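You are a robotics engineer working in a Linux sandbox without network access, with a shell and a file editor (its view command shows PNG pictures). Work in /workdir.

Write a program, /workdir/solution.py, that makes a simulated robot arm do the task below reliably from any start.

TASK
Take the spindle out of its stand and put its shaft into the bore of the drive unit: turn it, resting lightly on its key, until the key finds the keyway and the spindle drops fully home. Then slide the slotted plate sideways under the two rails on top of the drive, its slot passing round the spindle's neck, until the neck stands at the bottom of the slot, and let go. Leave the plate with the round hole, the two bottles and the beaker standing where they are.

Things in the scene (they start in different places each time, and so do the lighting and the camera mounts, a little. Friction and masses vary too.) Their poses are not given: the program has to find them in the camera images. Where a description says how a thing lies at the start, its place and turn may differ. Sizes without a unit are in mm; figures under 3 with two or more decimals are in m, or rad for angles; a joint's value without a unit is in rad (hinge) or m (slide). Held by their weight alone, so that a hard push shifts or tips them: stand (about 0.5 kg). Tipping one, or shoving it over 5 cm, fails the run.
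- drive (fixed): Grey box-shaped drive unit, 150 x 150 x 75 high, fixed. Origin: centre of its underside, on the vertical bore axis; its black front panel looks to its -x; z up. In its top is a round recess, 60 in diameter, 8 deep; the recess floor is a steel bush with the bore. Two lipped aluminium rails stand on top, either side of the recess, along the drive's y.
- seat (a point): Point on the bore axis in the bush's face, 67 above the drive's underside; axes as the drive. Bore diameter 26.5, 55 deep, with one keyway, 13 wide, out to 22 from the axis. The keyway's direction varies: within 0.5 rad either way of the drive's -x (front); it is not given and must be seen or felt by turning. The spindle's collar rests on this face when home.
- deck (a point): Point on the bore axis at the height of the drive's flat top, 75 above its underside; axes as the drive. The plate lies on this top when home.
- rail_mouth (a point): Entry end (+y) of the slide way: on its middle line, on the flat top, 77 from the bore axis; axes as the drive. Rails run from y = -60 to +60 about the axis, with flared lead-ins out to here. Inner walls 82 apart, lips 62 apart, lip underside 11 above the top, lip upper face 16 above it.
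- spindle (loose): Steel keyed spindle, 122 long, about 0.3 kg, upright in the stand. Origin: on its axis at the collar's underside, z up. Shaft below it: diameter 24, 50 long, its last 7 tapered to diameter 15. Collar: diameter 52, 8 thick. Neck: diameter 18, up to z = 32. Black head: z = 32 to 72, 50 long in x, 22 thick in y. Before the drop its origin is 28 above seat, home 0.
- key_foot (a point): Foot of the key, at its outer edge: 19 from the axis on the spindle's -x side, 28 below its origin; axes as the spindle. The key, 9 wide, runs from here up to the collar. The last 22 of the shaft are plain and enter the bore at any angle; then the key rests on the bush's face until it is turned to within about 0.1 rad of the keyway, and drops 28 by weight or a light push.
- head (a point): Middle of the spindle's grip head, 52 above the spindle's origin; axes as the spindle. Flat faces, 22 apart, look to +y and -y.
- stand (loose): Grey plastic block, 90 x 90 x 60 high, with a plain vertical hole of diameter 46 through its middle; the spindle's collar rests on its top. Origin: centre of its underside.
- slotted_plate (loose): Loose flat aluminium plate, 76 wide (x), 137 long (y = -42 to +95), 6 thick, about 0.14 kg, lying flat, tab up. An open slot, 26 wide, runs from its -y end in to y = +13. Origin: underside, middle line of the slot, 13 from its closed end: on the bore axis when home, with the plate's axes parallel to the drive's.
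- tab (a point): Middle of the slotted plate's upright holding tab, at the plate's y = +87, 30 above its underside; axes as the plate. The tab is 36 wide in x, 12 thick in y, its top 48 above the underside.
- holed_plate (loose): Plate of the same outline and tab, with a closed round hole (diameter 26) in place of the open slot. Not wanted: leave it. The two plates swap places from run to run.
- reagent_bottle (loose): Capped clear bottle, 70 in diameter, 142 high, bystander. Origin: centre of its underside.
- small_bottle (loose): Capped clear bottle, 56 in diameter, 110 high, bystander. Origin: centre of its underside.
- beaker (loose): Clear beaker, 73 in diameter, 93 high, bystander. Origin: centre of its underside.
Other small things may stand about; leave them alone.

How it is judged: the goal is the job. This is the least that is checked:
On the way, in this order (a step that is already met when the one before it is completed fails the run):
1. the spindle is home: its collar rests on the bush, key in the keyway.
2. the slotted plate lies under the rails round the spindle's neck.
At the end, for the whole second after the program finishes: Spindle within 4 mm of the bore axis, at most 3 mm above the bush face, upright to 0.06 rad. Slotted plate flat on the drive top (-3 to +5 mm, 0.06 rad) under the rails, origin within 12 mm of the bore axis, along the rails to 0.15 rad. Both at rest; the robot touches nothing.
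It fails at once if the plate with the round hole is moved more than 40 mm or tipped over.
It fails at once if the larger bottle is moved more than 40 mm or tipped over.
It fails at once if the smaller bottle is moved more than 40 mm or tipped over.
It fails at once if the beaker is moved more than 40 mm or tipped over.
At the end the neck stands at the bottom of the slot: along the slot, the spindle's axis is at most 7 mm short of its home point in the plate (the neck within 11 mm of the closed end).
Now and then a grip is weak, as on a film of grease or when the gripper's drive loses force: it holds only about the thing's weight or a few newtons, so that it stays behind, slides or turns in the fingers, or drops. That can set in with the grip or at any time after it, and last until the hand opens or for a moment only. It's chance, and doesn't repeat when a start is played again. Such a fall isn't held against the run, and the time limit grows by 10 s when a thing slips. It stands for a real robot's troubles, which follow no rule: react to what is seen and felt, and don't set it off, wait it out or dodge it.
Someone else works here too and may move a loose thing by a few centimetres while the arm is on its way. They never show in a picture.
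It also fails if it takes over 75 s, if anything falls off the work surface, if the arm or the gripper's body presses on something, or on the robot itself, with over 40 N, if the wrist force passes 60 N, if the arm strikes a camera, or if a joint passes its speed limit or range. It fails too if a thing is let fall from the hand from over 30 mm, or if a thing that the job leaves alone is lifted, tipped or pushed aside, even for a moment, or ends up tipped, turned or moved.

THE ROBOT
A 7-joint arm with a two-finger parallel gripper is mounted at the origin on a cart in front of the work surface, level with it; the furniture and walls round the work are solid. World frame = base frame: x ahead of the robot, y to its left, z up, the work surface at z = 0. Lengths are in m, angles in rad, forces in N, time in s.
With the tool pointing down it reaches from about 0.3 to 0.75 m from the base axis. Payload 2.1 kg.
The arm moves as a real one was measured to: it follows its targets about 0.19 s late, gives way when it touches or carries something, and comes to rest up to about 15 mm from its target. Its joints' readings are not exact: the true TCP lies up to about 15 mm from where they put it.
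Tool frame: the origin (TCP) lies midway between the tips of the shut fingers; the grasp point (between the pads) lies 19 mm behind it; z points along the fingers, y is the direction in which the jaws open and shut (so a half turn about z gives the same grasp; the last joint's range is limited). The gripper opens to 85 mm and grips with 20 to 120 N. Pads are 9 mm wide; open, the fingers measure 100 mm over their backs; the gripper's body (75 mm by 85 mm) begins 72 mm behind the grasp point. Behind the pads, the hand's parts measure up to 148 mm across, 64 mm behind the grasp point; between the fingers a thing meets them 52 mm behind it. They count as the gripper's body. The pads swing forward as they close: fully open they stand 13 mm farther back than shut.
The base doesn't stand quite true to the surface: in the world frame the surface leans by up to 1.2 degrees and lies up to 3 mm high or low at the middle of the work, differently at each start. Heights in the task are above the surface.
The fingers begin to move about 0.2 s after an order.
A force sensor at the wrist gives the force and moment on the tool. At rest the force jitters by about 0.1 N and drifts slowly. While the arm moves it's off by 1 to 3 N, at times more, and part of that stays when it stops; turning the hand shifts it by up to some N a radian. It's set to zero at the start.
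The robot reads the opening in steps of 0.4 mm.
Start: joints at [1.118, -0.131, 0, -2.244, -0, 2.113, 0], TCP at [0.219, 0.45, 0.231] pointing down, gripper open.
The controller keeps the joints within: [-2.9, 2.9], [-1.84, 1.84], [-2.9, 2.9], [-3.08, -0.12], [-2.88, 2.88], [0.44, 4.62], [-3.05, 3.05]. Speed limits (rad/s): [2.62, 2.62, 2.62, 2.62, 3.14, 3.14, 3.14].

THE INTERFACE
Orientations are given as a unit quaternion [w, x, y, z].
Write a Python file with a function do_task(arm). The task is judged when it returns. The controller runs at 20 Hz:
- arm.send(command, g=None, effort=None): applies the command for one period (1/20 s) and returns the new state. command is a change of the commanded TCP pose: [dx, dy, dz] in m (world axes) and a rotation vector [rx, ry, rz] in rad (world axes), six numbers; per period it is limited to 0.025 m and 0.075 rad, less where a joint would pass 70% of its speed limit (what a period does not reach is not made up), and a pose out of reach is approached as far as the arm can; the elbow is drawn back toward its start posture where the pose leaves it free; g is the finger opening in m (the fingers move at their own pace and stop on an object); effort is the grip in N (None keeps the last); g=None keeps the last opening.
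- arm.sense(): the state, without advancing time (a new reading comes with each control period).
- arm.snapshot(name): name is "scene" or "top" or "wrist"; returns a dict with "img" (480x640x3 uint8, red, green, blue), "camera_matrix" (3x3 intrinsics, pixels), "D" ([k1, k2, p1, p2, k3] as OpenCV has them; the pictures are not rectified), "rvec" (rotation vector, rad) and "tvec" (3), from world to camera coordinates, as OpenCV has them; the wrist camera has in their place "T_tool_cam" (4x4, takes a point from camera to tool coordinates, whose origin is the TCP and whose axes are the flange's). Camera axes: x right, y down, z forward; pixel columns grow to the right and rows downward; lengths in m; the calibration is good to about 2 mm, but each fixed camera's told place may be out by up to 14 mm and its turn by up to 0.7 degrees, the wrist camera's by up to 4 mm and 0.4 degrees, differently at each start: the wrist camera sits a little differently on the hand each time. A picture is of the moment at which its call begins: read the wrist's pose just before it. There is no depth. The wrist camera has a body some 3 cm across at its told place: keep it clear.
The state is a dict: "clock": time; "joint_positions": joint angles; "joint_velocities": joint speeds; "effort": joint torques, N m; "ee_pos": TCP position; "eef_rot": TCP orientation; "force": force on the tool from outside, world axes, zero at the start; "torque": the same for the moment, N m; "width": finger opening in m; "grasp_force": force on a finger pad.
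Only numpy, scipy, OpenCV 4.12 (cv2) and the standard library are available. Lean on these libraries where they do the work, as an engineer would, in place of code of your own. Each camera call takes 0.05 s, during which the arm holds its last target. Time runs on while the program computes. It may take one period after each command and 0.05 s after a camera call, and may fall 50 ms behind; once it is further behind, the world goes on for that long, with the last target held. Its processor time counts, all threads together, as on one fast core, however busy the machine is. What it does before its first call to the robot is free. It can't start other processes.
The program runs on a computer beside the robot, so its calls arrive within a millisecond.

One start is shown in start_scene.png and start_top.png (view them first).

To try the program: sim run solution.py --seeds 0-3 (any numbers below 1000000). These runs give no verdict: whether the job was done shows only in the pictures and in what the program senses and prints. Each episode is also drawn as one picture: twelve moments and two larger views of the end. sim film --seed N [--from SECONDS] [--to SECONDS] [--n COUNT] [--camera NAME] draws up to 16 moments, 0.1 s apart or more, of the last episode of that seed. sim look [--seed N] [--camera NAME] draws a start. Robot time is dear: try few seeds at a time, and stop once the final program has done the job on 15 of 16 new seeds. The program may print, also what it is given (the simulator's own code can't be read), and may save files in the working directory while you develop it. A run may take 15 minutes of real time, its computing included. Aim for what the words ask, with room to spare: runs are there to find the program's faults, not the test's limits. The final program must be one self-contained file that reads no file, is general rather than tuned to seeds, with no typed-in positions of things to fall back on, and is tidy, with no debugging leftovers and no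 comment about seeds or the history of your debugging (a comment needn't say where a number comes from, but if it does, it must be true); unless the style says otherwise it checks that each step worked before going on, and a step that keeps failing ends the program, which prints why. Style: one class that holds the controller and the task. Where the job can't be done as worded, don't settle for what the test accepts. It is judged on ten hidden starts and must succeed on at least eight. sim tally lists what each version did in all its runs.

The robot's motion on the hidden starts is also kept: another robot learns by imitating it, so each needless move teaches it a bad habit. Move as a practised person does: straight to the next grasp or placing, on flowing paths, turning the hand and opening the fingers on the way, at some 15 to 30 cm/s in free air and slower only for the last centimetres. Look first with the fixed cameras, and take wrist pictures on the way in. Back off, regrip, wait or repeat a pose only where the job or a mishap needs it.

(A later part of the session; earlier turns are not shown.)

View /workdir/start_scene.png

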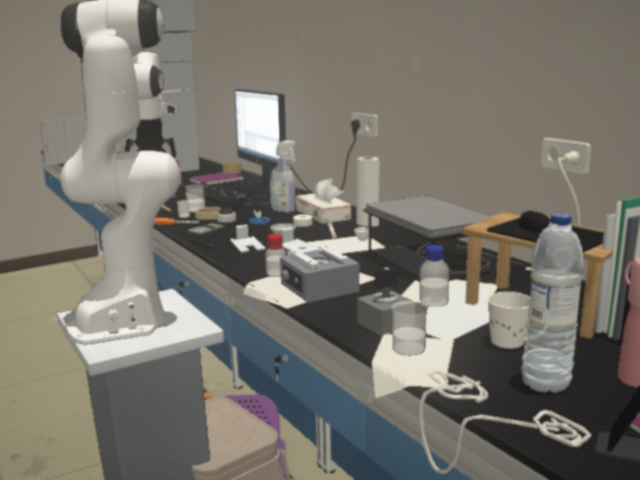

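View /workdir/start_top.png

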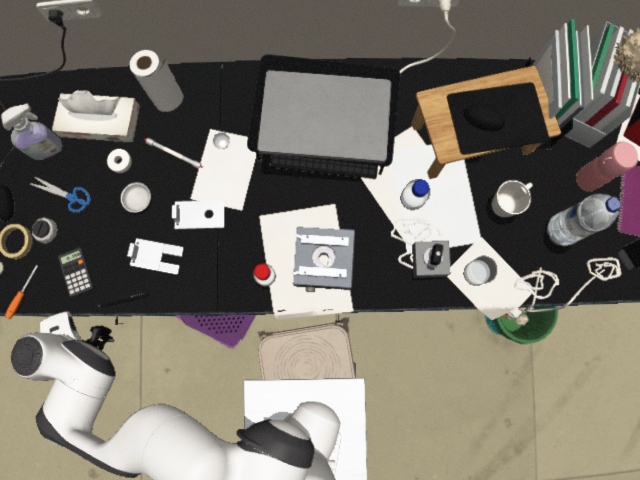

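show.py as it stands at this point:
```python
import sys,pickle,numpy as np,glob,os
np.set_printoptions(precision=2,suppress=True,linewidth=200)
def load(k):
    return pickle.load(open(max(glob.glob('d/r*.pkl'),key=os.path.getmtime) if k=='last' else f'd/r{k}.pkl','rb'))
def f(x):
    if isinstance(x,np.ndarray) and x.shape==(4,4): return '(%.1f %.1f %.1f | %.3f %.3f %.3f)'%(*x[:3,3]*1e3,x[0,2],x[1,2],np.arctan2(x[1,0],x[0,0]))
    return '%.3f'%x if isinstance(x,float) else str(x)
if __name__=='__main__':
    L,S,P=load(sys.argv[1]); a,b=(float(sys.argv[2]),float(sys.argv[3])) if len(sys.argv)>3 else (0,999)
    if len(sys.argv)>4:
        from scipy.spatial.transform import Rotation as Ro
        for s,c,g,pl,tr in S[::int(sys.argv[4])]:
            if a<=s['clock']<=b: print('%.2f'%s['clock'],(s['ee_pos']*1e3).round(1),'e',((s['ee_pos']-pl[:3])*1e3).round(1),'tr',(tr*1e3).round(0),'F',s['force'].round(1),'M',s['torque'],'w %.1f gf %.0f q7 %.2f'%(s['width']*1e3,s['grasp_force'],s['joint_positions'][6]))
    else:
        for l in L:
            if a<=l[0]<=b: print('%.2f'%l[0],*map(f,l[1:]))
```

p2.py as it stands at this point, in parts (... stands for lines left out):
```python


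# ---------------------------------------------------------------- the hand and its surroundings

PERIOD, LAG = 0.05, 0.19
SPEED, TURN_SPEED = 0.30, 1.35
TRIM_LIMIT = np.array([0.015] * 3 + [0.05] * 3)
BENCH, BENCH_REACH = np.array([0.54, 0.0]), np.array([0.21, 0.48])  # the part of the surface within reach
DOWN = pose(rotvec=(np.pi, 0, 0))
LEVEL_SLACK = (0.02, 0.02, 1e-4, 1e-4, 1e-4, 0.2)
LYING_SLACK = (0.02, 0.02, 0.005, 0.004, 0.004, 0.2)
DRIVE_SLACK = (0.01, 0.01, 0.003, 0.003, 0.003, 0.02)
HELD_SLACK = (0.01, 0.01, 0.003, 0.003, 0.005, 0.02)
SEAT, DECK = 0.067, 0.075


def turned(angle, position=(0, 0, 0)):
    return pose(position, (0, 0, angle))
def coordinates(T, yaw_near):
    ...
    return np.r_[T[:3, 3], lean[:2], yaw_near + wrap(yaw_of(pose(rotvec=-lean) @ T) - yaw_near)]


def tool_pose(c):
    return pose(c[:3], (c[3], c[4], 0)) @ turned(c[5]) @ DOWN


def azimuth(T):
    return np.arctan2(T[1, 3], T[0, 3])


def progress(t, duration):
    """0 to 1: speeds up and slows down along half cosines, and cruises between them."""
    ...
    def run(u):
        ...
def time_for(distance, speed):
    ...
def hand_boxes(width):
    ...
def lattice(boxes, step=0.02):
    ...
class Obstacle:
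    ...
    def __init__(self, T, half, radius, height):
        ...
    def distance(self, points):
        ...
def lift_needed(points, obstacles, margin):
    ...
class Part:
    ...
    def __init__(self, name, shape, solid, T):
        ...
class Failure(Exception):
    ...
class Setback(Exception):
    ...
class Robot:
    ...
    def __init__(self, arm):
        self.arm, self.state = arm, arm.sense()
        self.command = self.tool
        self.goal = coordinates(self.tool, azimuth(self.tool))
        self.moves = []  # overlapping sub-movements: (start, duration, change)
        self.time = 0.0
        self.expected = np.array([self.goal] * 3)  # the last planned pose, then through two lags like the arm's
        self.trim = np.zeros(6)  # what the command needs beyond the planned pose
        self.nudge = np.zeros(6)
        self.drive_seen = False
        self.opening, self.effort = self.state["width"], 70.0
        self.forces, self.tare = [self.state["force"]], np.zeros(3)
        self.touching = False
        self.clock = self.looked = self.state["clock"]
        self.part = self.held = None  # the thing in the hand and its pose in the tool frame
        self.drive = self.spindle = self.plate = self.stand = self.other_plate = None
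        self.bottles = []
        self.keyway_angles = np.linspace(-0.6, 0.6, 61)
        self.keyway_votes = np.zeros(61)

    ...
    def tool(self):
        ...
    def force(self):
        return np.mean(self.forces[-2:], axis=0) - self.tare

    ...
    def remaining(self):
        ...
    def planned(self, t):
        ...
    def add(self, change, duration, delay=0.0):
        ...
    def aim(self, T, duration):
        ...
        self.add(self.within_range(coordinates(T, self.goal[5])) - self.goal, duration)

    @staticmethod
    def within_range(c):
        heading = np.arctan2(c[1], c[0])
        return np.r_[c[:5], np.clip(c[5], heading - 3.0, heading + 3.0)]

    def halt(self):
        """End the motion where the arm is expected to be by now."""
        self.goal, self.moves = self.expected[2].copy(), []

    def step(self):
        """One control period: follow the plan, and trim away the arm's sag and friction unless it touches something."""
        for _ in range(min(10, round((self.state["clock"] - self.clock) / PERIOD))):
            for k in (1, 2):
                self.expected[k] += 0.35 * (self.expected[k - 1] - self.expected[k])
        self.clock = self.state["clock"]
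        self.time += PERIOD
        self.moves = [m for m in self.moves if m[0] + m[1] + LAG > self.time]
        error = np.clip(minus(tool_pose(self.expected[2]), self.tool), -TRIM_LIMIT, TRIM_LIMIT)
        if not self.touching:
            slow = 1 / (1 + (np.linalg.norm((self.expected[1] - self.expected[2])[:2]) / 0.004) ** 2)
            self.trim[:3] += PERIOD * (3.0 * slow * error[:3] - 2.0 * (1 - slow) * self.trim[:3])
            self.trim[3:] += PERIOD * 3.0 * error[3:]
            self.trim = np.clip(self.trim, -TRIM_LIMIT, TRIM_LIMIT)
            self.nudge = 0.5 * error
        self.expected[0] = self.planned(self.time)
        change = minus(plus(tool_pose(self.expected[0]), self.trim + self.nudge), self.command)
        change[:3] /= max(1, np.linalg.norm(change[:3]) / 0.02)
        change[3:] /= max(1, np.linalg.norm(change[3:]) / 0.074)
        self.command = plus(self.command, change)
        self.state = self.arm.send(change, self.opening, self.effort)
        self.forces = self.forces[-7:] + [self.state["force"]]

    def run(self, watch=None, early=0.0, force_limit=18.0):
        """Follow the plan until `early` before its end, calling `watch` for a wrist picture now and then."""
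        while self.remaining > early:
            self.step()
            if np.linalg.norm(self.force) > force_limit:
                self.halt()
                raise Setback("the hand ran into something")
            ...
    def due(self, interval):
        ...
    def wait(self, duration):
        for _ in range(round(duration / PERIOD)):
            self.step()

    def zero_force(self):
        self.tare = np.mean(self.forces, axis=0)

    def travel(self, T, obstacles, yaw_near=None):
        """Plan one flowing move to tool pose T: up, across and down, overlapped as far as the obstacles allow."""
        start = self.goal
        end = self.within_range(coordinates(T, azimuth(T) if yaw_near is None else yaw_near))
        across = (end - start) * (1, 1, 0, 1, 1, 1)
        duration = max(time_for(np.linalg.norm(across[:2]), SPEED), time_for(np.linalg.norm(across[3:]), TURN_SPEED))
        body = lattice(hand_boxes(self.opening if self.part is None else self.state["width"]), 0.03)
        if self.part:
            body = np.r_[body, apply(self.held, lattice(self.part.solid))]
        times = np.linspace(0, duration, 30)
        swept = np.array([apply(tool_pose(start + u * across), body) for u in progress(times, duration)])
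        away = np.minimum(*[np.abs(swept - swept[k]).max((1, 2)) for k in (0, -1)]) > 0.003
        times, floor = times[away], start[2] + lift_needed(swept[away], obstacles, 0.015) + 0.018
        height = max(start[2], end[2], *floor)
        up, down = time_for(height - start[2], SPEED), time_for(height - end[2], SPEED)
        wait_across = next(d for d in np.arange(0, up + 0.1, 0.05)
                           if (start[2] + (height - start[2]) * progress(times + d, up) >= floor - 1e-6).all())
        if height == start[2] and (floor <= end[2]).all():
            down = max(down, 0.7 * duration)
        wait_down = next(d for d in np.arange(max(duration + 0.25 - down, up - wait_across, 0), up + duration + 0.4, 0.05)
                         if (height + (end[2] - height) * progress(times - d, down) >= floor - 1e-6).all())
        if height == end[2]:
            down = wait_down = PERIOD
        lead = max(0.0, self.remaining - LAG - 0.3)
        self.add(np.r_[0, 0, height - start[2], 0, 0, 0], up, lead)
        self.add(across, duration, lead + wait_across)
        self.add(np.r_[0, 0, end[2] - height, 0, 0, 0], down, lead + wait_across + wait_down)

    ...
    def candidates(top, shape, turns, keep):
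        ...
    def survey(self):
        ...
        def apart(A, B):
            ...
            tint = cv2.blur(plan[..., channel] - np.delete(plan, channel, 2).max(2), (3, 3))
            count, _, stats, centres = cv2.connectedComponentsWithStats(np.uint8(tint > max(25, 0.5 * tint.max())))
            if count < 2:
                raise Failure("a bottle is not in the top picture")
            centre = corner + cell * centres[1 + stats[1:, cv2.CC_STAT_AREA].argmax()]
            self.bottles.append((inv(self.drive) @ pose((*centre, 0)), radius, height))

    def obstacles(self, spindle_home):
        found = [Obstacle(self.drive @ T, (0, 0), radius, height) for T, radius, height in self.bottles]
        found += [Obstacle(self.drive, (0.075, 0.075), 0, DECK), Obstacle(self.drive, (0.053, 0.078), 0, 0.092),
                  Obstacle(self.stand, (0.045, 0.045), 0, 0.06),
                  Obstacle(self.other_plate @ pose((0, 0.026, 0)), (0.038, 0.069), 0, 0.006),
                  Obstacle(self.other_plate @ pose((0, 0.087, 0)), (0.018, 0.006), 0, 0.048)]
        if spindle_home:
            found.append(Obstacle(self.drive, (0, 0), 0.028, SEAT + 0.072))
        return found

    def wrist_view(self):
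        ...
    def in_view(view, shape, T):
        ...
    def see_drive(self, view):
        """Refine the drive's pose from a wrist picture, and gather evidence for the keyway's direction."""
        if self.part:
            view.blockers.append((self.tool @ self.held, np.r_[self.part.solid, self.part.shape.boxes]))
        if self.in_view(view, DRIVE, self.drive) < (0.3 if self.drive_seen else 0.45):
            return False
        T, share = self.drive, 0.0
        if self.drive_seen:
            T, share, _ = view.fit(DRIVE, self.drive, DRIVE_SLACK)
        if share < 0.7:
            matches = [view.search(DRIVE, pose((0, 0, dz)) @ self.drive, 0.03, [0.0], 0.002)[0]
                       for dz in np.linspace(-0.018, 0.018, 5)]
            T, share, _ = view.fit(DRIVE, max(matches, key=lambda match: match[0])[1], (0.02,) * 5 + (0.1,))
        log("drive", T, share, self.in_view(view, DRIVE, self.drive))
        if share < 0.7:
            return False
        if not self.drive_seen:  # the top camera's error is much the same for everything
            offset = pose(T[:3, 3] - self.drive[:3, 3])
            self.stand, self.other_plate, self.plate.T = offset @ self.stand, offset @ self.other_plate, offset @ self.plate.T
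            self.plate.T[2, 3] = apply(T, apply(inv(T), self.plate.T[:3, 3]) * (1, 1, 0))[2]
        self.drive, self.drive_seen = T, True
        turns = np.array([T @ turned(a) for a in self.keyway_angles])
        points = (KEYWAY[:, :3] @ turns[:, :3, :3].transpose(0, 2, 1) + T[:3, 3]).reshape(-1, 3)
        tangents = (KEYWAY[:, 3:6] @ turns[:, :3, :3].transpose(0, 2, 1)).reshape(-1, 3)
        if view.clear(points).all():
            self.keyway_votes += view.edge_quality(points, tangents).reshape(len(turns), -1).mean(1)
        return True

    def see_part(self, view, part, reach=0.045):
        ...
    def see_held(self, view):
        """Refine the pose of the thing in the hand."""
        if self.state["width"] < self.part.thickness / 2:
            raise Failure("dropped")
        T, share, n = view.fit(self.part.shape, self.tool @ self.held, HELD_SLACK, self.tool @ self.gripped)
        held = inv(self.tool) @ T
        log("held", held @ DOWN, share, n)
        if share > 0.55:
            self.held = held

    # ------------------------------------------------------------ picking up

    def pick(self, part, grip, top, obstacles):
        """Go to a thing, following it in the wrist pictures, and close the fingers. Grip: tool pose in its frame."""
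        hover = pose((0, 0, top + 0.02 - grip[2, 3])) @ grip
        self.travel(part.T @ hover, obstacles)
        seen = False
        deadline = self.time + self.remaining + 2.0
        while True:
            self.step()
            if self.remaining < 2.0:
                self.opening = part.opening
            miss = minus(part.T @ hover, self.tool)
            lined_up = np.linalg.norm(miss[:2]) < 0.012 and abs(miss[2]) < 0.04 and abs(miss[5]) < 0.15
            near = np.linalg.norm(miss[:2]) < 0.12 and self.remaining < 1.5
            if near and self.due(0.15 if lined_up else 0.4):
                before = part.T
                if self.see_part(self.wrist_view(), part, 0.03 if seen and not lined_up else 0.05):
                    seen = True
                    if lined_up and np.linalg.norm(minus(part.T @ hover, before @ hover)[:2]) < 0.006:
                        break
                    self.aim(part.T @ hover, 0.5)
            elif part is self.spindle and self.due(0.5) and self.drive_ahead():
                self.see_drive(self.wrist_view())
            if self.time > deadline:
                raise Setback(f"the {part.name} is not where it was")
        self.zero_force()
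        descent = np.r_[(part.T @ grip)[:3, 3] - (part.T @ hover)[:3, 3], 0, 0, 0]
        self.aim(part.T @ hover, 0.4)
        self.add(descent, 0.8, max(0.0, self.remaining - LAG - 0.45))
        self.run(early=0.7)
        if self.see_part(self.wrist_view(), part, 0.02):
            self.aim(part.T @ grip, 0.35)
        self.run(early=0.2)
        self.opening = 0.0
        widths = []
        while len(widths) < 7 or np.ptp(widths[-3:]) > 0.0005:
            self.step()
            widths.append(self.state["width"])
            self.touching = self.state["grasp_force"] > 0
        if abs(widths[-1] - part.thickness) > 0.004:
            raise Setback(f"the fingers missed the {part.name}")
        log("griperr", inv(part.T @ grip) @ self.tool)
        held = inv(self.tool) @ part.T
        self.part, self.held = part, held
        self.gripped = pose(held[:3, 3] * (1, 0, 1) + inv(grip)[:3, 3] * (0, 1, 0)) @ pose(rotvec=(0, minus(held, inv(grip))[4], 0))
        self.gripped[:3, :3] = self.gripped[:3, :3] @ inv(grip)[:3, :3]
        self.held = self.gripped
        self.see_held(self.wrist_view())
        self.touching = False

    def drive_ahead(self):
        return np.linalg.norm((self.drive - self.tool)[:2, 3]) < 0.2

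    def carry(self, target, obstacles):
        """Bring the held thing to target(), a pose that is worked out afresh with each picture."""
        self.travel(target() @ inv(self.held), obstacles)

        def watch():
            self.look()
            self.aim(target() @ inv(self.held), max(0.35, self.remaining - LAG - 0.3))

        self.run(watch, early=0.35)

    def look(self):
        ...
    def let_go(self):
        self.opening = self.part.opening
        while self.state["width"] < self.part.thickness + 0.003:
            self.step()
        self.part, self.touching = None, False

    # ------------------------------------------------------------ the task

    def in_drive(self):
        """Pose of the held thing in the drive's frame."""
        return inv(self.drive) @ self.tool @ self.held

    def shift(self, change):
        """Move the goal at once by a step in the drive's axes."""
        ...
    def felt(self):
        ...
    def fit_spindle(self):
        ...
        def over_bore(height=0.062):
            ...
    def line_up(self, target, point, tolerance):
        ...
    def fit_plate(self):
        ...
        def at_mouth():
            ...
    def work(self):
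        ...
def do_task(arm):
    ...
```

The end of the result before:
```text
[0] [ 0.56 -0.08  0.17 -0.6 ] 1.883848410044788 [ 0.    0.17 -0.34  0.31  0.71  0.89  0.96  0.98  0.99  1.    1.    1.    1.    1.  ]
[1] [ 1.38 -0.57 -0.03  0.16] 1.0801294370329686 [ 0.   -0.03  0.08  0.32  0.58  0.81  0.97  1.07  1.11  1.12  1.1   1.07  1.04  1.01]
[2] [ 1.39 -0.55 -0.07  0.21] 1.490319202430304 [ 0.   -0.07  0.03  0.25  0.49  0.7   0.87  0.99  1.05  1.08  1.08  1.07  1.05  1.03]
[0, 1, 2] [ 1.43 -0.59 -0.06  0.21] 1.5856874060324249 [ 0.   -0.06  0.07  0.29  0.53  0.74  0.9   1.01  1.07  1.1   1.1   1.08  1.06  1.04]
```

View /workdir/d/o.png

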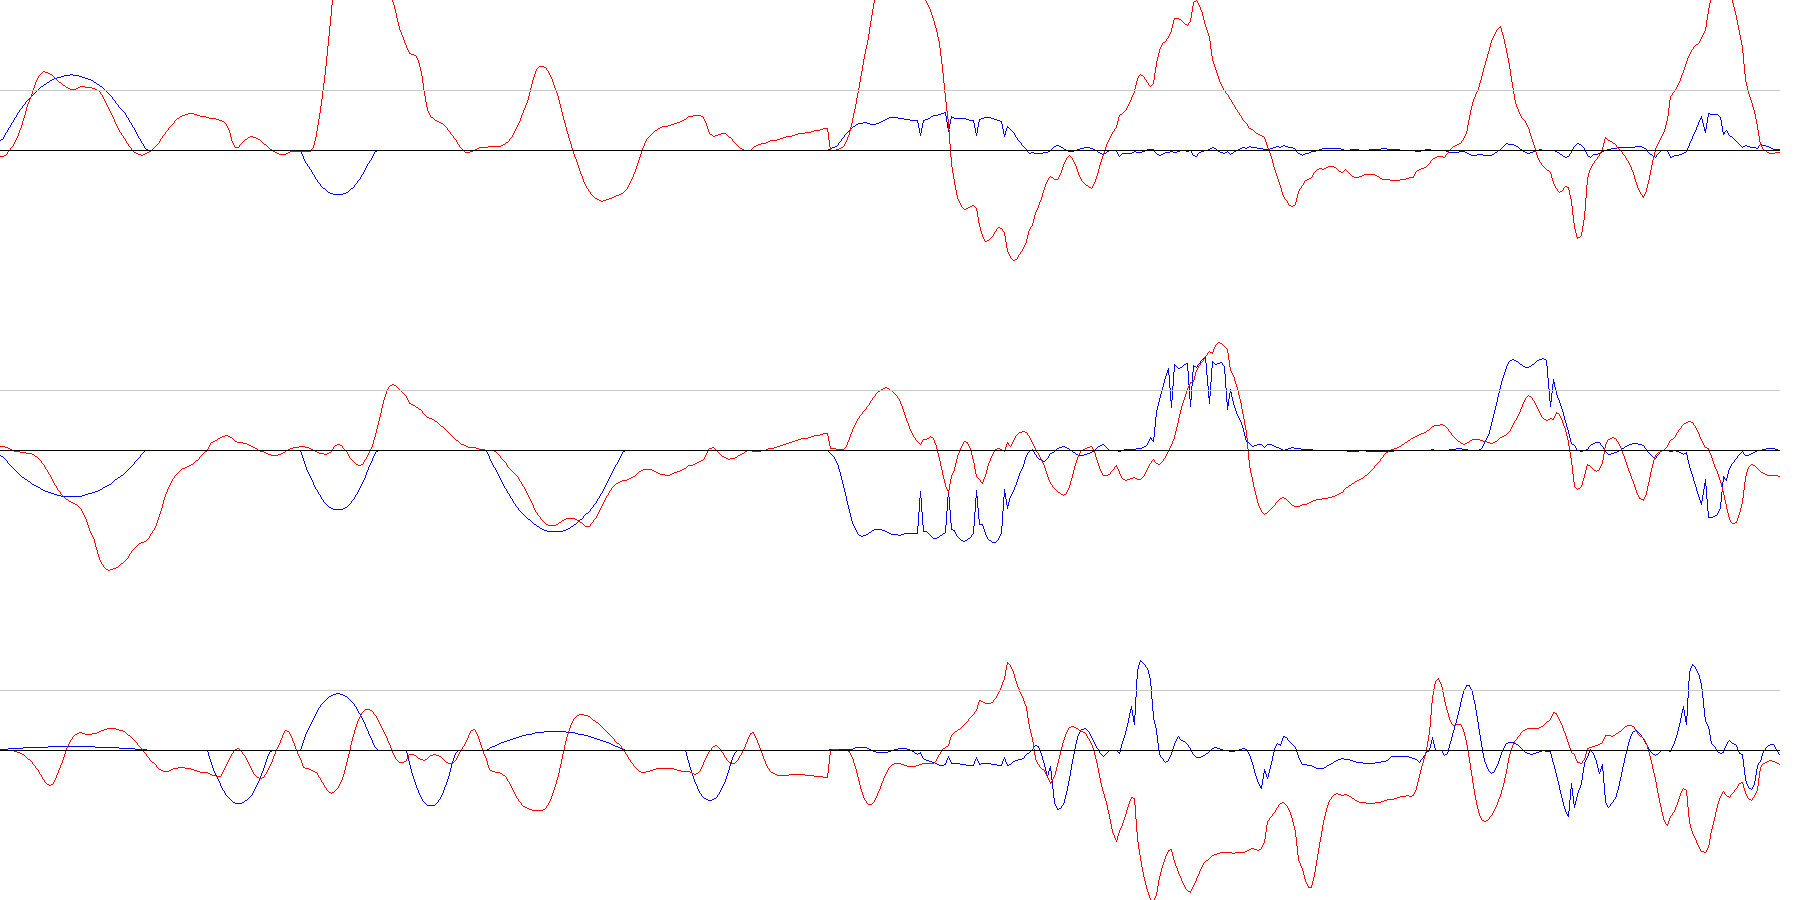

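```bash
cd /workdir; python3 - <<'E'
s=open('p2.py').read()
def rep(a,b,new):
    global s
    i=s.index(a);j=s.index(b,i);s=s[:i]+new+s[j:]
rep("        self.expected = np.array","        self.trim =","        self.sent = [self.goal] * 4  # the last planned poses, newest first\n        self.expected = [self.goal] * 2  # where an arm with the usual lag would be, newest first\n")
rep("    def halt","    def run(",'''    def halt(self):
        """End the motion where the arm is now."""
        self.goal, self.moves = coordinates(self.tool, self.goal[5]), []
        self.sent, self.expected = [self.goal] * 4, [self.goal] * 2

    def step(self):
        """One control period: follow the plan, and trim away the arm's sag and friction unless it touches something."""
        for _ in range(min(10, round((self.state["clock"] - self.clock) / PERIOD))):
            now = 1.3 * self.expected[0] - 0.5 * self.expected[1] + 0.07 * self.sent[2] + 0.13 * self.sent[3]
            self.sent, self.expected = self.sent[:1] + self.sent[:3], [now, self.expected[0]]
        self.clock = self.state["clock"]
        self.time += PERIOD
        self.moves = [m for m in self.moves if m[0] + m[1] + LAG > self.time]
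        if not self.touching:
            error = np.clip(minus(tool_pose(self.expected[0]), self.tool), -TRIM_LIMIT, TRIM_LIMIT)
            slow = np.ones(6)
            slow[:2] = 1 / (1 + (np.linalg.norm((self.expected[0] - self.expected[1])[:2]) / 0.004) ** 2)
            self.trim += PERIOD * (TRIM_RATE * slow * error - 2.0 * (1 - slow) * self.trim)
            self.trim = np.clip(self.trim, -TRIM_LIMIT, TRIM_LIMIT)
            self.nudge = TRIM_SHARE * error
        self.sent[0] = self.planned(self.time)
        change = minus(plus(tool_pose(self.sent[0]), self.trim + self.nudge), self.command)
        change[:3] /= max(1, np.linalg.norm(change[:3]) / 0.02)
        change[3:] /= max(1, np.linalg.norm(change[3:]) / 0.074)
        self.command = plus(self.command, change)
        self.state = self.arm.send(change, self.opening, self.effort)
        self.wrenches = self.wrenches[-3:] + [np.r_[self.state["force"], self.state["torque"]]]

''')
s=s.replace("TRIM_LIMIT = np.array([0.015] * 3 + [0.05] * 3)","TRIM_LIMIT, TRIM_RATE, TRIM_SHARE = np.repeat([[0.015, 0.05], [2.2, 3.0], [0.25, 0.5]], 3, axis=1)")
s=s.replace('self.forces, self.tare = [self.state["force"]], np.zeros(3)','self.wrenches, self.tare = [np.zeros(6)], np.zeros(6)')
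s=s.replace("np.mean(self.forces[-2:], axis=0) - self.tare","(self.wrenches[-1] - self.tare)[:3]").replace("np.mean(self.forces, axis=0)","np.mean(self.wrenches, axis=0)")
s=s.replace('''        if self.in_view(view, DRIVE, self.drive) < (0.3 if self.drive_seen else 0.45):
            return False''','''        if self.spindle_home:
            view.blockers.append((self.spindle.T, SPINDLE.boxes))
        in_view = self.in_view(view, DRIVE, self.drive)
        if in_view < (0.1 if self.drive_seen else 0.45):
            return False''')
s=s.replace('''        if share < 0.7:
            matches''','''        if share < 0.65 and in_view >= 0.45:
            matches''').replace('''        if share < 0.7:
            return False''','''        if share < 0.65:
            return False''')
s=s.replace("DRIVE_SLACK = (0.01, 0.01, 0.003, 0.003, 0.003, 0.02)","DRIVE_SLACK = (0.003, 0.003, 0.0005, 0.001, 0.001, 0.002)")
s=s.replace("        self.drive_seen = False\n","        self.drive_seen = self.spindle_home = False\n")
s=s.replace("def obstacles(self, spindle_home):","def obstacles(self):").replace("        if spindle_home:","        if self.spindle_home:")
s=s.replace('''        T, share, n = view.fit(self.part''','''        if self.spindle_home:
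            view.blockers += [(self.spindle.T, SPINDLE.boxes), (self.drive, DRIVE.boxes)]
        T, share, n = view.fit(self.part''')
s=s.replace('''log("held", held @ DOWN, share, n)''','''log("held", inv(self.gripped) @ held, share, n, self.state["grasp_force"])''')
s=s.replace("elif part is self.spindle and self.due(0.5) and self.drive_ahead():","elif self.due(0.7) and self.drive_ahead():")
s=s.replace("def pick(self, part, grip, top, obstacles):","def pick(self, part, grip, top):").replace("self.travel(part.T @ hover, obstacles)","self.travel(part.T @ hover)")
s=s.replace("def carry(self, target, obstacles):","def carry(self, target):").replace("self.travel(target() @ inv(self.held), obstacles)","self.travel(target() @ inv(self.held))")
s=s.replace("def travel(self, T, obstacles, yaw_near=None):","def travel(self, T):").replace("azimuth(T) if yaw_near is None else yaw_near","azimuth(T)").replace("lift_needed(swept[away], obstacles,","lift_needed(swept[away], self.obstacles(),")
s=s.replace("self.add(descent, 0.8,","self.add(descent, 0.9,")
rep("    def in_drive","    def work",'''    def shift(self, axes, change):
        """Move the goal at once by a step along the given frame's axes."""
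        self.goal = self.goal + np.r_[axes[:3, :3] @ change, 0, 0, 0]

    def felt(self, axes):
        """Force and moment since the last zeroing, in the given frame's axes."""
        return (self.wrenches[-1] - self.tare).reshape(2, 3) @ axes[:3, :3]

    def held_in(self, frame):
        return inv(frame) @ self.tool @ self.held

    def line_up(self, target, point, tolerance):
        """Wait, if need be, until the given point of the held thing is over its place at target()."""
        for _ in range(40):
            miss = apply(self.tool @ self.held, point) - apply(target(), point)
            log("miss", miss * 1e3)
            if np.linalg.norm(miss[:2]) < tolerance and miss[2] < 0.008:
                return
            self.step()
            if self.due(0.35):
                self.look()
                self.aim(target() @ inv(self.held), 0.3)

    def fit_spindle(self):
        spindle = self.spindle
        spindle.thickness, spindle.opening = 0.022, 0.05
        self.pick(spindle, pose((0, 0, 0.033)) @ DOWN, 0.072)

        def over_bore(height=0.062):
            angle = self.keyway_angles[self.keyway_votes.argmax()] if self.keyway_votes.any() else 0.0
            return self.drive @ turned(angle, (0, 0, SEAT + height))

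        self.carry(over_bore)
        log("keyway", self.keyway_angles[self.keyway_votes.argmax()], self.keyway_votes[::3])
        self.line_up(over_bore, np.array([0, 0, -0.05]), 0.0035)
        self.zero_force()
        for k in range(150):
            f, m = self.felt(self.drive)
            height = self.held_in(self.drive)[2, 3] - SEAT
            self.touching = np.linalg.norm(f) > 2.5
            side = 0.0003 * np.sign(f[:2]) * np.maximum(np.abs(f[:2]) - 2, 0)
            speed = 0.05 if height > 0.015 else 0.03
            self.shift(self.drive, np.r_[side, -PERIOD * speed * np.clip(1.5 - f[2] / 4, -1, 1)])
            self.step()
            log("ins", self.held_in(self.drive), f, m)
            if self.due(0.5):
                self.look()
            if f[2] > 4.5 and height < 0.004:
                break
        else:
            raise Failure("stuck")
        self.halt()
        spindle.T, self.spindle_home = self.tool @ self.held, True
        self.let_go()

    def choose_way(self):
        """The turn, 0 or pi, of the plate at home: it goes in by the flared mouth unless a bottle stands before it."""
        lane = lattice(np.array([[(-0.038, 0.075, 0), (0.038, 0.208, 0)]]), 0.005)
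        for turn in (0.0, np.pi):
            points = apply(self.drive @ turned(turn), lane)
            if min(Obstacle(self.drive @ T, (0, 0), r, h).distance(points).min() for T, r, h in self.bottles) > 0.006:
                return turn
        raise Failure("bottles stand before both ends of the rails")

    def choose_grip(self, way):
        """The grip on the tab that leaves the hand most room and the wrist least to turn."""
        hand = lattice(hand_boxes(self.plate.opening), 0.01)
        options = []
        for turn in (0.0, np.pi):
            for height in (0.016, 0.023, 0.030):
                grip = turned(turn, (0, 0.087, height)) @ DOWN
                stations = [self.plate.T @ grip, way @ pose((0, 0.11, 0)) @ grip, way @ grip]
                wrist = np.array([wrap(yaw_of(T) - azimuth(T)) for T in stations])
                yaws = np.r_[self.goal[5], wrist + [azimuth(T) for T in stations]]
                cramped = lift_needed(apply(stations[0], hand), self.obstacles(), 0.006) > -0.004
                cost = (np.abs(np.diff(yaws)) * (0.7, 1, 10)).sum() + 20 * height + 30 * cramped
                cost += (np.maximum(np.abs(wrist) - 2.8, 0) * (10, 40, 40)).sum()
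                options.append((cost, grip))
        return min(options, key=lambda option: option[0])[1]

    def fit_plate(self):
        plate = self.plate
        plate.thickness, plate.opening = 0.012, 0.036
        turn = self.choose_way()

        def way():
            return self.drive @ turned(turn, (0, 0, DECK))

        grip = self.choose_grip(way())
        log("grip", grip, turn)
        self.pick(plate, grip, 0.048)

        def at_mouth():
            return way() @ pose((0, 0.068, 0.009), (0.012, 0, 0)) @ pose((0, 0.042, 0))

        self.carry(at_mouth)
        self.line_up(at_mouth, np.array([0, -0.042, 0]), 0.003)
        self.zero_force()
        for k in range(40):
            f, m = self.felt(way())
            self.shift(way(), (0, 0, -PERIOD * 0.022))
            self.step()
            log("land", self.held_in(way()) @ pose((0, -0.042, 0)), f, m)
            if f[2] > 3 or m[0] < -0.2:
                break
        self.halt()
        self.touching = True
        track = []
        for k in range(100):
            f, m = self.felt(way())
            x, y, _ = self.held_in(way())[:3, 3]
            track.append(y)
            side = 0.0003 * np.sign(f) * np.maximum(np.abs(f) - 2, 0)
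            speed = min(0.015 * (k + 2), 0.05 if y > 0.098 else 0.1 if y > 0.035 else 0.035)
            self.shift(way(), (side[0] - 0.08 * x, -PERIOD * speed, side[2]))
            self.step()
            log("slide", self.held_in(way()), f, m)
            if self.due(0.55):
                self.look()
            if np.ptp(track[-4:]) < 0.001 and f[1] > (3 if y < 0 else 12):
                break
        self.halt()
        self.let_go()
        self.add((0, 0, 0.07, 0, 0, 0), 0.9)
        self.run()
        self.wrist_view()

''')
open('p2.py','w').write(s)
E
sed -i 's/b.expected\[2\]+.35.*b.expected\[2\])/1.3*b.expected[0]-.5*b.expected[1]+.07*b.sent[2]+.13*b.sent[3]/' rec.py
cat p1.py p2.py rec.py > dev.py; sim run dev.py --seeds 1-4
```

```text
seed 1: ran (24.48 s, 0.88 s of it while the program computed)
  peaks (forces smoothed over 0.04 s; joint_speed as a share of its limit): {'wrist_N': 8.25, 'joint_speed': 0.52}
  printed:
    rec -0.0228 t=23.1
seed 2: ran (22.97 s, 0.57 s of it while the program computed)
  peaks (forces smoothed over 0.04 s; joint_speed as a share of its limit): {'wrist_N': 14.5, 'joint_speed': 0.46}; upsets: ['slotted_plate was moved 19 mm at 12.2 s']
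  printed:
    rec -0.0198 t=21.6
seed 3: ran (23.96 s, 0.56 s of it while the program computed)
  peaks (forces smoothed over 0.04 s; joint_speed as a share of its limit): {'wrist_N': 6.04, 'joint_speed': 0.51}; upsets: ['slotted_plate was moved 25 mm at 1.5 s']
  printed:
    rec -0.0403 t=22.6
seed 4: ran (24.47 s, 0.57 s of it while the program computed)
  peaks (forces smoothed over 0.04 s; joint_speed as a share of its limit): {'wrist_N': 13.81, 'joint_speed': 0.44}
  printed:
    rec -0.0266 t=23.1
seed 1 drawn, picture: /workdir/pics/film_37_1.png
seed 2 drawn, picture: /workdir/pics/film_37_2.png
seed 3 drawn, picture: /workdir/pics/film_37_3.png
seed 4 drawn, picture: /workdir/pics/film_37_4.png
4 run
```

```bash
cd /workdir; cat > ends.py <<'E'
import sys,cv2,numpy as np,glob,os
ims=[]
for k in sys.argv[1:]:
    im=cv2.imread(max(glob.glob(f'pics/film_*_{k}.png'),key=os.path.getmtime))[675:]
    im=np.hstack([cv2.convertScaleAbs(im[:,:600],alpha=1.3)[40:400,40:560],cv2.resize(im[130:310,690:1110],None,fx=2,fy=2)[:,100:]]);im=cv2.resize(im,None,fx=.75,fy=.75,interpolation=cv2.INTER_AREA);cv2.putText(im,k,(5,25),0,.9,(0,255,255),2);ims.append(im)
if len(ims)%2: ims.append(ims[0]*0)
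cv2.imwrite('d/e.png',np.vstack([np.hstack(ims[i:i+2]) for i in range(0,len(ims),2)]))
E
python3 ends.py 1 2 3 4; for k in -0.0228 -0.0198; do python3 show.py $k | awk '!/ins|slide|miss|land/ || NR%3==0'; done
```

View /workdir/d/e.png

```text
2.18 drive (457.8 86.1 8.2 | -0.008 0.001 0.269) 0.986 0.743
2.88 drive (455.0 81.4 7.6 | -0.008 0.001 0.269) 0.691 0.517
3.58 spindle (420.8 -276.7 63.0 | -0.002 0.004 0.020) 0.975 0.7761671
3.98 spindle (417.4 -275.7 63.8 | -0.005 0.003 -0.005) 0.844 0.7608543
4.18 spindle (415.3 -275.1 67.6 | -0.007 0.002 0.039) 0.724 0.6942049
4.63 spindle (415.3 -275.1 67.1 | -0.006 0.006 0.068) 0.786 0.6974968
5.73 griperr (0.2 1.3 3.0 | -0.001 -0.001 0.000)
5.73 held (0.6 -1.0 0.4 | 0.001 0.000 -0.005) 0.225 89 69.191
6.08 held (0.5 -1.1 0.6 | 0.001 0.000 -0.005) 0.258 89 68.628
6.43 held (0.1 -1.0 1.1 | 0.000 0.000 -0.019) 0.258 89 68.570
6.78 held (0.8 -1.0 0.2 | 0.001 0.001 -0.019) 0.202 89 68.625
7.13 held (-0.4 -1.2 1.8 | 0.001 0.000 -0.034) 0.247 89 68.582
7.13 drive (457.8 76.6 7.5 | -0.008 0.001 0.268) 0.702 0.167
7.48 held (-0.4 -1.4 2.0 | 0.000 0.001 -0.027) 0.270 89 68.581
7.48 drive (450.9 76.5 2.6 | 0.000 0.019 0.269) 0.975 0.634
7.83 held (0.2 -0.8 1.0 | 0.000 0.000 -0.019) 0.213 89 68.662
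7.83 drive (452.3 77.3 3.9 | 0.000 0.018 0.269) 0.930 0.781
8.18 held (-0.6 -1.1 1.9 | 0.001 0.000 -0.009) 0.236 89 68.599
8.18 drive (453.3 77.9 5.2 | 0.000 0.018 0.269) 0.974 0.651
8.43 keyway -0.100 [0.66 0.79 0.68 0.64 0.89 0.68 0.64 1.51 2.41 2.34 1.16 0.6  0.48 0.57 0.51 0.67 0.7  0.66 0.55 0.57 0.48]
8.43 miss [-2.28 -2.2  22.54]
8.53 held (0.6 -0.8 0.4 | 0.000 0.000 -0.002) 0.213 89 68.587
8.53 drive (452.9 79.0 5.7 | 0.001 0.018 0.270) 0.957 0.630
8.68 ins (-1.3 1.1 127.3 | 0.010 -0.017 -0.107) [-0.25  0.15 -0.35] [-0. -0.  0.]
8.83 ins (0.5 2.2 124.9 | 0.006 -0.012 -0.105) [ 0.12 -0.22  0.09] [ 0.02 -0.02  0.01]
8.98 ins (1.4 1.8 122.4 | -0.002 -0.004 -0.103) [-0.58  0.07  0.24] [ 0.04 -0.01 -0.  ]
9.03 held (0.2 -1.1 0.9 | 0.001 0.000 -0.005) 0.225 89 68.595
9.03 drive (452.8 79.6 5.9 | 0.001 0.018 0.271) 0.963 0.647
9.23 ins (-0.5 0.4 112.5 | -0.002 -0.002 -0.102) [-0.14 -0.08  1.02] [ 0.08  0.04 -0.01]
9.38 ins (0.5 2.9 107.4 | -0.002 -0.003 -0.101) [-0.25  0.86  1.47] [ 0.41  0.05 -0.01]
9.53 ins (0.1 3.0 99.2 | -0.002 -0.004 -0.102) [-0.04  2.06  0.73] [ 0.79 -0.05 -0.02]
9.53 held (-0.0 -0.7 1.3 | 0.001 0.000 -0.005) 0.191 89 68.686
9.53 drive (452.5 80.2 6.1 | 0.001 0.018 0.271) 0.958 0.565
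9.63 ins (0.2 2.6 93.1 | -0.001 -0.005 -0.103) [-0.47  2.25  0.87] [ 0.85 -0.07 -0.01]
9.78 ins (0.3 2.7 86.2 | 0.001 -0.004 -0.102) [0.38 2.24 1.18] [ 1.04 -0.1  -0.02]
9.93 ins (0.3 2.9 80.1 | 0.001 -0.003 -0.102) [-0.08  2.52  1.28] [ 1.14 -0.   -0.04]
10.03 held (0.0 -1.1 1.1 | 0.001 0.000 -0.009) 0.247 89 68.733
10.03 drive (452.2 80.9 6.0 | 0.000 0.018 0.272) 0.933 0.514
10.18 ins (0.4 2.7 69.4 | 0.001 -0.002 -0.103) [0.35 2.28 1.11] [ 1.05 -0.09 -0.02]
10.33 ins (0.5 2.8 67.4 | 0.001 -0.002 -0.103) [-1.03  2.99  5.46] [ 1.45  0.45 -0.03]
10.58 grip (0.0 87.0 16.0 | 0.000 -0.000 0.000) 0.000
10.73 drive (452.0 81.2 5.9 | 0.000 0.018 0.273) 0.904 0.648
11.43 drive (452.7 79.8 6.0 | 0.000 0.018 0.272) 0.942 0.764
12.13 drive (451.5 78.3 6.2 | 0.000 0.018 0.271) 0.947 0.824
12.68 plate (535.6 360.6 2.5 | 0.001 0.015 -1.958) 0.934 0.90021986
13.08 plate (534.7 362.1 3.0 | 0.002 0.016 -1.960) 0.989 0.8981913
13.48 plate (533.9 363.9 3.6 | 0.001 0.017 -1.960) 0.899 0.89220893
13.63 plate (533.6 364.6 3.7 | 0.001 0.017 -1.959) 0.862 0.88556254
14.08 plate (533.2 365.0 4.0 | -0.001 0.016 -1.958) 0.841 0.8925883
15.13 griperr (-1.5 -1.6 1.6 | 0.000 -0.002 0.006)
15.13 held (-0.8 -3.4 0.1 | 0.002 0.001 0.005) 0.753 166 70.167
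15.48 held (-0.8 -3.4 0.1 | 0.003 0.001 0.006) 0.741 170 70.062
15.83 held (-0.8 -3.5 0.1 | 0.002 0.001 0.006) 0.729 170 69.979
16.18 held (-0.8 -3.5 0.1 | 0.003 0.001 0.007) 0.741 170 70.116
16.53 held (-0.6 -3.5 -0.0 | 0.003 0.001 0.007) 0.865 170 70.073
16.88 held (-0.6 -3.5 -0.1 | 0.003 0.002 0.007) 0.894 170 70.077
17.23 held (-0.6 -3.4 0.0 | 0.001 0.001 0.007) 0.912 170 70.072
17.23 drive (454.6 80.1 6.2 | 0.000 0.018 0.271) 0.861 0.125
17.58 held (-0.6 -3.4 -0.1 | 0.002 0.001 0.007) 0.941 170 70.071
17.58 drive (455.6 81.9 6.8 | -0.000 0.017 0.271) 0.720 0.175
17.88 miss [-0.01 -2.52 25.76]
17.93 held (-0.6 -3.4 -0.2 | 0.003 0.001 0.007) 0.941 170 70.073
17.93 drive (455.3 82.9 7.5 | -0.000 0.017 0.270) 0.929 0.148
17.93 miss [ 0.51 -3.51 22.44]
18.13 miss [-1.57 -4.64  8.24]
18.28 held (-0.7 -3.4 -0.1 | 0.003 0.002 0.006) 0.900 170 70.070
18.43 miss [-1.78 -2.98 -0.5 ]
18.58 land (-2.1 66.2 8.4 | -0.001 -0.015 0.013) [-0.13 -0.02  0.26] [-0.01  0.02 -0.  ]
18.73 land (-1.4 66.6 8.7 | -0.002 -0.015 0.011) [ 0.22 -0.36  0.22] [-0.02  0.01 -0.01]
18.88 land (-1.4 67.1 7.1 | -0.001 -0.015 0.006) [-0.13  0.18  0.25] [-0.01  0.01 -0.  ]
19.03 land (-1.4 67.9 3.3 | 0.000 -0.016 0.003) [-0.2   0.28 -0.07] [-0.02 -0.01 -0.01]
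19.18 land (-1.0 68.8 -0.7 | 0.001 -0.017 0.001) [-0.31 -0.53  0.4 ] [-0.09  0.01  0.01]
19.28 held (-1.3 -3.6 0.6 | 0.001 0.002 0.000) 0.894 170 70.662
19.48 slide (0.7 110.6 1.5 | -0.006 -0.017 -0.010) [0.1  0.12 1.13] [-0.12  0.02 -0.01]
19.63 slide (1.4 106.7 1.5 | -0.006 -0.017 -0.018) [-0.18  0.11  0.55] [-0.06  0.   -0.  ]
19.78 slide (2.7 100.4 1.4 | -0.006 -0.016 -0.027) [-0.27 -0.09  0.35] [-0.04  0.02  0.02]
19.83 held (-1.2 -3.4 0.1 | 0.003 0.001 0.001) 0.910 166 70.181
19.93 slide (3.7 94.0 0.3 | -0.003 -0.016 -0.030) [ 0.16 -0.09  0.82] [-0.05  0.15 -0.04]
20.08 slide (4.1 89.4 0.1 | -0.002 -0.016 -0.032) [-1.89  1.18  3.15] [-0.11  0.42 -0.17]
20.23 slide (3.5 79.6 0.1 | -0.001 -0.014 -0.031) [-1.67  1.62  3.4 ] [ 0.    0.44 -0.16]
20.38 slide (2.5 63.8 0.0 | 0.002 -0.012 -0.030) [-1.53  0.47  1.7 ] [ 0.02  0.42 -0.11]
20.38 held (-1.6 -3.4 0.1 | 0.001 0.001 -0.005) 0.910 145 70.334
20.38 drive (453.9 83.2 7.8 | -0.000 0.017 0.271) 0.843 0.246
20.48 slide (2.7 51.7 -0.3 | 0.001 -0.011 -0.036) [-0.7  -0.19  1.93] [ 0.03  0.4  -0.1 ]
20.63 slide (1.9 38.3 -0.5 | 0.003 -0.011 -0.035) [-1.46 -0.74  0.66] [-0.03  0.18 -0.04]
20.78 slide (1.4 25.4 -0.7 | 0.004 -0.011 -0.033) [-0.48  0.27  0.82] [ 0.01  0.17 -0.02]
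20.93 slide (0.8 14.0 -0.8 | 0.005 -0.011 -0.033) [-1.48 -1.21  0.09] [-0.07  0.09 -0.  ]
20.93 held (-1.0 -3.3 0.2 | -0.001 -0.000 0.003) 0.921 89 70.102
20.93 drive (453.4 82.9 7.5 | -0.000 0.017 0.272) 0.923 0.269
21.03 slide (1.8 10.0 -0.5 | 0.004 -0.012 -0.026) [-0.12 -0.87 -0.14] [-0.05  0.03 -0.01]
21.18 slide (1.6 6.8 -0.6 | 0.004 -0.012 -0.024) [ 0.07  0.37 -0.27] [-0.02 -0.    0.01]
21.33 slide (1.3 3.2 -0.6 | 0.005 -0.013 -0.024) [ 0.48  0.33 -0.51] [ 0.02 -0.02  0.  ]
21.48 slide (0.9 -2.1 -0.7 | 0.005 -0.013 -0.023) [0.29 0.11 0.15] [-0.   -0.02  0.  ]
21.48 held (-1.1 -3.4 0.2 | -0.000 0.001 0.001) 0.908 76 70.101
21.48 drive (453.3 82.8 7.3 | 0.000 0.017 0.272) 0.912 0.314
21.58 slide (0.7 -5.8 -0.5 | 0.005 -0.012 -0.027) [ 0.15  0.21 -0.63] [ 0.01 -0.01  0.02]
21.73 slide (0.8 -5.9 -0.1 | 0.004 -0.013 -0.024) [ 0.36  3.69 -0.16] [ 1.2  -0.02 -0.04]
3.58 spindle (502.0 -346.4 55.6 | 0.001 0.000 -0.011) 0.814 0.8326164
3.98 spindle (500.1 -345.4 56.5 | 0.000 -0.001 -0.040) 1.000 0.87954754
4.12 spindle (499.2 -344.7 58.2 | -0.002 0.000 -0.006) 0.858 0.88596123
4.58 spindle (499.4 -344.1 57.1 | 0.000 0.003 0.000) 0.948 0.8871874
5.67 griperr (1.3 -0.3 3.5 | 0.004 -0.007 -0.006)
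5.67 held (0.7 0.3 1.6 | 0.000 0.001 0.003) 0.854 89 69.261
6.03 held (0.7 0.3 1.5 | 0.000 0.001 0.002) 0.906 85 68.739
6.38 held (0.7 0.3 1.5 | 0.001 0.001 0.001) 0.882 85 68.723
6.72 held (0.5 0.2 1.8 | 0.000 0.002 0.004) 0.859 85 68.643
7.08 held (0.5 0.2 1.7 | 0.001 0.002 0.003) 0.859 85 68.729
7.42 held (0.5 0.2 1.9 | -0.000 0.001 0.004) 0.894 85 68.684
7.42 drive (597.4 -43.6 3.3 | -0.012 -0.008 -0.248) 0.991 0.788
7.78 held (0.6 0.2 1.7 | 0.000 0.001 0.005) 0.871 85 68.636
7.78 drive (598.2 -44.1 4.4 | -0.012 -0.008 -0.250) 0.929 0.675
8.12 held (0.6 0.2 1.7 | 0.001 0.002 0.004) 0.871 85 68.658
8.12 drive (597.9 -45.6 4.9 | -0.012 -0.008 -0.251) 0.963 0.647
8.38 keyway -0.480 [0.3  0.69 0.82 0.78 0.68 0.33 0.19 0.19 0.15 0.18 0.21 0.15 0.14 0.19 0.23 0.18 0.21 0.25 0.25 0.17 0.26]
8.38 miss [-0.2  -0.57 17.48]
8.47 held (0.6 0.2 1.7 | 0.001 0.001 0.005) 0.894 85 68.666
8.47 drive (597.5 -45.3 4.8 | -0.012 -0.008 -0.249) 0.937 0.651
8.62 ins (0.5 -1.2 127.6 | 0.006 0.007 -0.497) [-0.33  0.1  -1.38] [0.01 0.01 0.  ]
8.78 ins (1.5 -1.0 125.8 | 0.002 0.006 -0.497) [ 0.03  0.5  -0.43] [ 0.01 -0.   -0.  ]
8.93 ins (1.7 -1.0 122.8 | -0.003 0.005 -0.497) [-0.3   0.35  0.43] [0.02 0.02 0.01]
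8.97 held (0.6 0.2 1.5 | 0.002 0.001 0.006) 0.894 85 68.653
8.97 drive (597.3 -44.9 4.9 | -0.012 -0.007 -0.248) 0.914 0.637
9.18 ins (-0.4 -2.0 111.7 | 0.000 0.006 -0.490) [-0.25 -0.02  0.14] [0.   0.06 0.02]
9.32 ins (0.9 -0.8 105.7 | -0.003 0.005 -0.486) [-0.18  2.23  0.71] [ 0.71  0.11 -0.  ]
9.47 ins (0.4 -0.7 97.5 | -0.002 0.005 -0.483) [-0.66  2.02  1.15] [ 0.36  0.04 -0.  ]
9.47 held (0.6 0.2 1.5 | 0.002 0.002 0.005) 0.835 85 68.616
9.47 drive (597.3 -44.4 4.9 | -0.013 -0.007 -0.247) 0.885 0.623
9.57 ins (0.7 -1.2 91.7 | -0.001 0.005 -0.484) [0.02 2.05 0.5 ] [ 0.48 -0.   -0.02]
9.72 ins (0.8 -1.0 84.9 | 0.001 0.005 -0.483) [-0.46  1.99  0.67] [ 0.46  0.02 -0.  ]
9.88 ins (0.7 -0.9 78.7 | 0.001 0.004 -0.482) [-0.22  0.85  0.09] [ 0.31  0.03 -0.02]
9.97 held (0.7 0.2 1.4 | 0.002 0.002 0.003) 0.859 85 68.627
9.97 drive (597.1 -43.8 4.8 | -0.013 -0.007 -0.247) 0.811 0.616
10.12 ins (0.7 -1.3 68.4 | 0.001 0.002 -0.483) [-0.44  0.7   0.39] [ 0.21 -0.03  0.01]
10.28 ins (0.8 -1.2 64.9 | 0.002 0.002 -0.483) [-0.51  0.61  0.34] [ 0.15 -0.    0.01]
10.57 grip (0.0 87.0 16.0 | 0.000 0.000 3.142) 0.000
10.68 drive (597.1 -43.6 5.0 | -0.013 -0.007 -0.245) 0.797 0.709
11.38 drive (597.3 -44.9 5.2 | -0.013 -0.007 -0.246) 0.940 0.795
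11.97 plate (559.5 218.4 6.9 | -0.013 -0.005 3.065) 0.897 0.8546096
12.38 plate (577.8 211.3 6.4 | -0.015 -0.007 3.068) 0.945 0.9289786
12.78 plate (577.6 212.9 6.7 | -0.016 -0.009 3.066) 0.856 0.9383958
12.97 plate (577.5 213.1 6.9 | -0.016 -0.010 3.067) 0.882 0.9235521
13.43 plate (577.2 213.1 6.7 | -0.015 -0.009 3.067) 0.856 0.93787146
14.47 griperr (2.4 0.2 0.2 | 0.003 0.003 -0.006)
14.47 held (-0.2 -0.2 0.0 | 0.002 0.002 -0.005) 0.825 143 70.289
14.82 held (-0.3 -0.2 0.1 | 0.002 0.002 -0.005) 0.824 142 70.203
15.18 held (-0.2 -0.1 0.0 | 0.002 0.002 -0.005) 0.880 142 70.128
15.53 held (-0.2 -0.2 -0.0 | 0.001 0.001 -0.004) 0.852 142 70.126
15.53 drive (598.2 -45.4 5.7 | -0.013 -0.007 -0.246) 0.500 0.366
15.88 held (-0.3 -0.2 -0.1 | 0.001 0.001 -0.004) 0.852 142 70.163
15.88 drive (597.6 -44.6 5.7 | -0.013 -0.007 -0.246) 0.398 0.336
16.23 held (-0.4 -0.2 -0.1 | 0.002 0.001 -0.004) 0.852 142 70.151
16.23 drive (597.5 -45.2 5.2 | -0.013 -0.007 -0.246) 0.286 0.118
16.57 held (-0.4 -0.2 -0.1 | 0.001 0.001 -0.005) 0.831 142 70.160
16.93 held (-0.3 -0.2 0.0 | 0.002 0.001 -0.005) 0.881 143 70.157
16.93 drive (594.5 -45.5 5.2 | -0.013 -0.007 -0.246) 0.171 0.139
17.27 held (-0.2 -0.1 0.4 | 0.004 0.001 -0.005) 0.796 142 70.159
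17.27 drive (599.4 -41.9 5.2 | -0.013 -0.007 -0.246) 0.690 0.102
17.62 held (-0.2 -0.0 0.1 | 0.004 0.000 -0.002) 0.796 142 70.161
17.98 held (-0.2 -0.0 0.2 | 0.004 0.001 -0.003) 0.803 142 70.165
18.12 miss [-4.36 -0.79  9.75]
18.27 miss [-2.01 -0.25  2.2 ]
18.43 land (1.5 67.6 9.3 | 0.008 -0.005 0.011) [-1.31  0.38  0.55] [ 0.18  0.3  -0.12]
18.57 land (1.7 67.6 8.7 | 0.005 -0.001 0.013) [-2.4   1.06  0.12] [ 0.15  0.5  -0.19]
18.73 land (1.5 67.6 6.1 | 0.001 -0.001 0.011) [-2.02  0.33  0.98] [ 0.17  0.51 -0.19]
18.88 land (0.9 67.0 2.1 | -0.001 -0.005 0.004) [-1.64  1.17  0.36] [ 0.15  0.45 -0.16]
19.02 land (1.2 67.0 0.4 | -0.003 -0.006 0.000) [-2.32  1.28  3.47] [-0.14  0.44 -0.2 ]
19.07 held (-1.4 -0.2 1.1 | 0.003 0.001 -0.020) 0.789 142 71.110
19.18 slide (-0.0 108.9 1.6 | -0.006 -0.005 -0.018) [-2.72  0.46  4.19] [-0.27  0.49 -0.21]
19.32 slide (-0.0 108.5 1.8 | -0.006 -0.005 -0.021) [-2.6   1.53  3.39] [ 0.16  0.55 -0.18]
19.48 slide (0.2 105.6 2.1 | -0.004 -0.007 -0.029) [-3.38  2.28  2.13] [ 0.37  0.79 -0.28]
19.62 slide (-1.3 103.0 2.6 | -0.001 -0.013 -0.032) [-3.85  4.53  3.14] [ 1.02  0.94 -0.25]
19.62 held (-1.6 -0.1 0.6 | 0.003 0.001 -0.020) 0.771 140 70.960
19.77 slide (-2.6 102.5 2.7 | -0.002 -0.021 -0.029) [-3.41  5.73  2.9 ] [ 1.71  0.87 -0.13]
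19.93 slide (-3.3 101.9 3.0 | -0.003 -0.028 -0.025) [-3.87  8.31  2.78] [ 2.21  0.9  -0.08]
20.07 slide (-4.1 101.2 3.5 | -0.004 -0.036 -0.021) [-3.89 10.29  3.13] [2.9  1.02 0.  ]
20.18 held (0.0 0.2 0.0 | 0.003 -0.001 -0.000) 0.741 143 70.352
```

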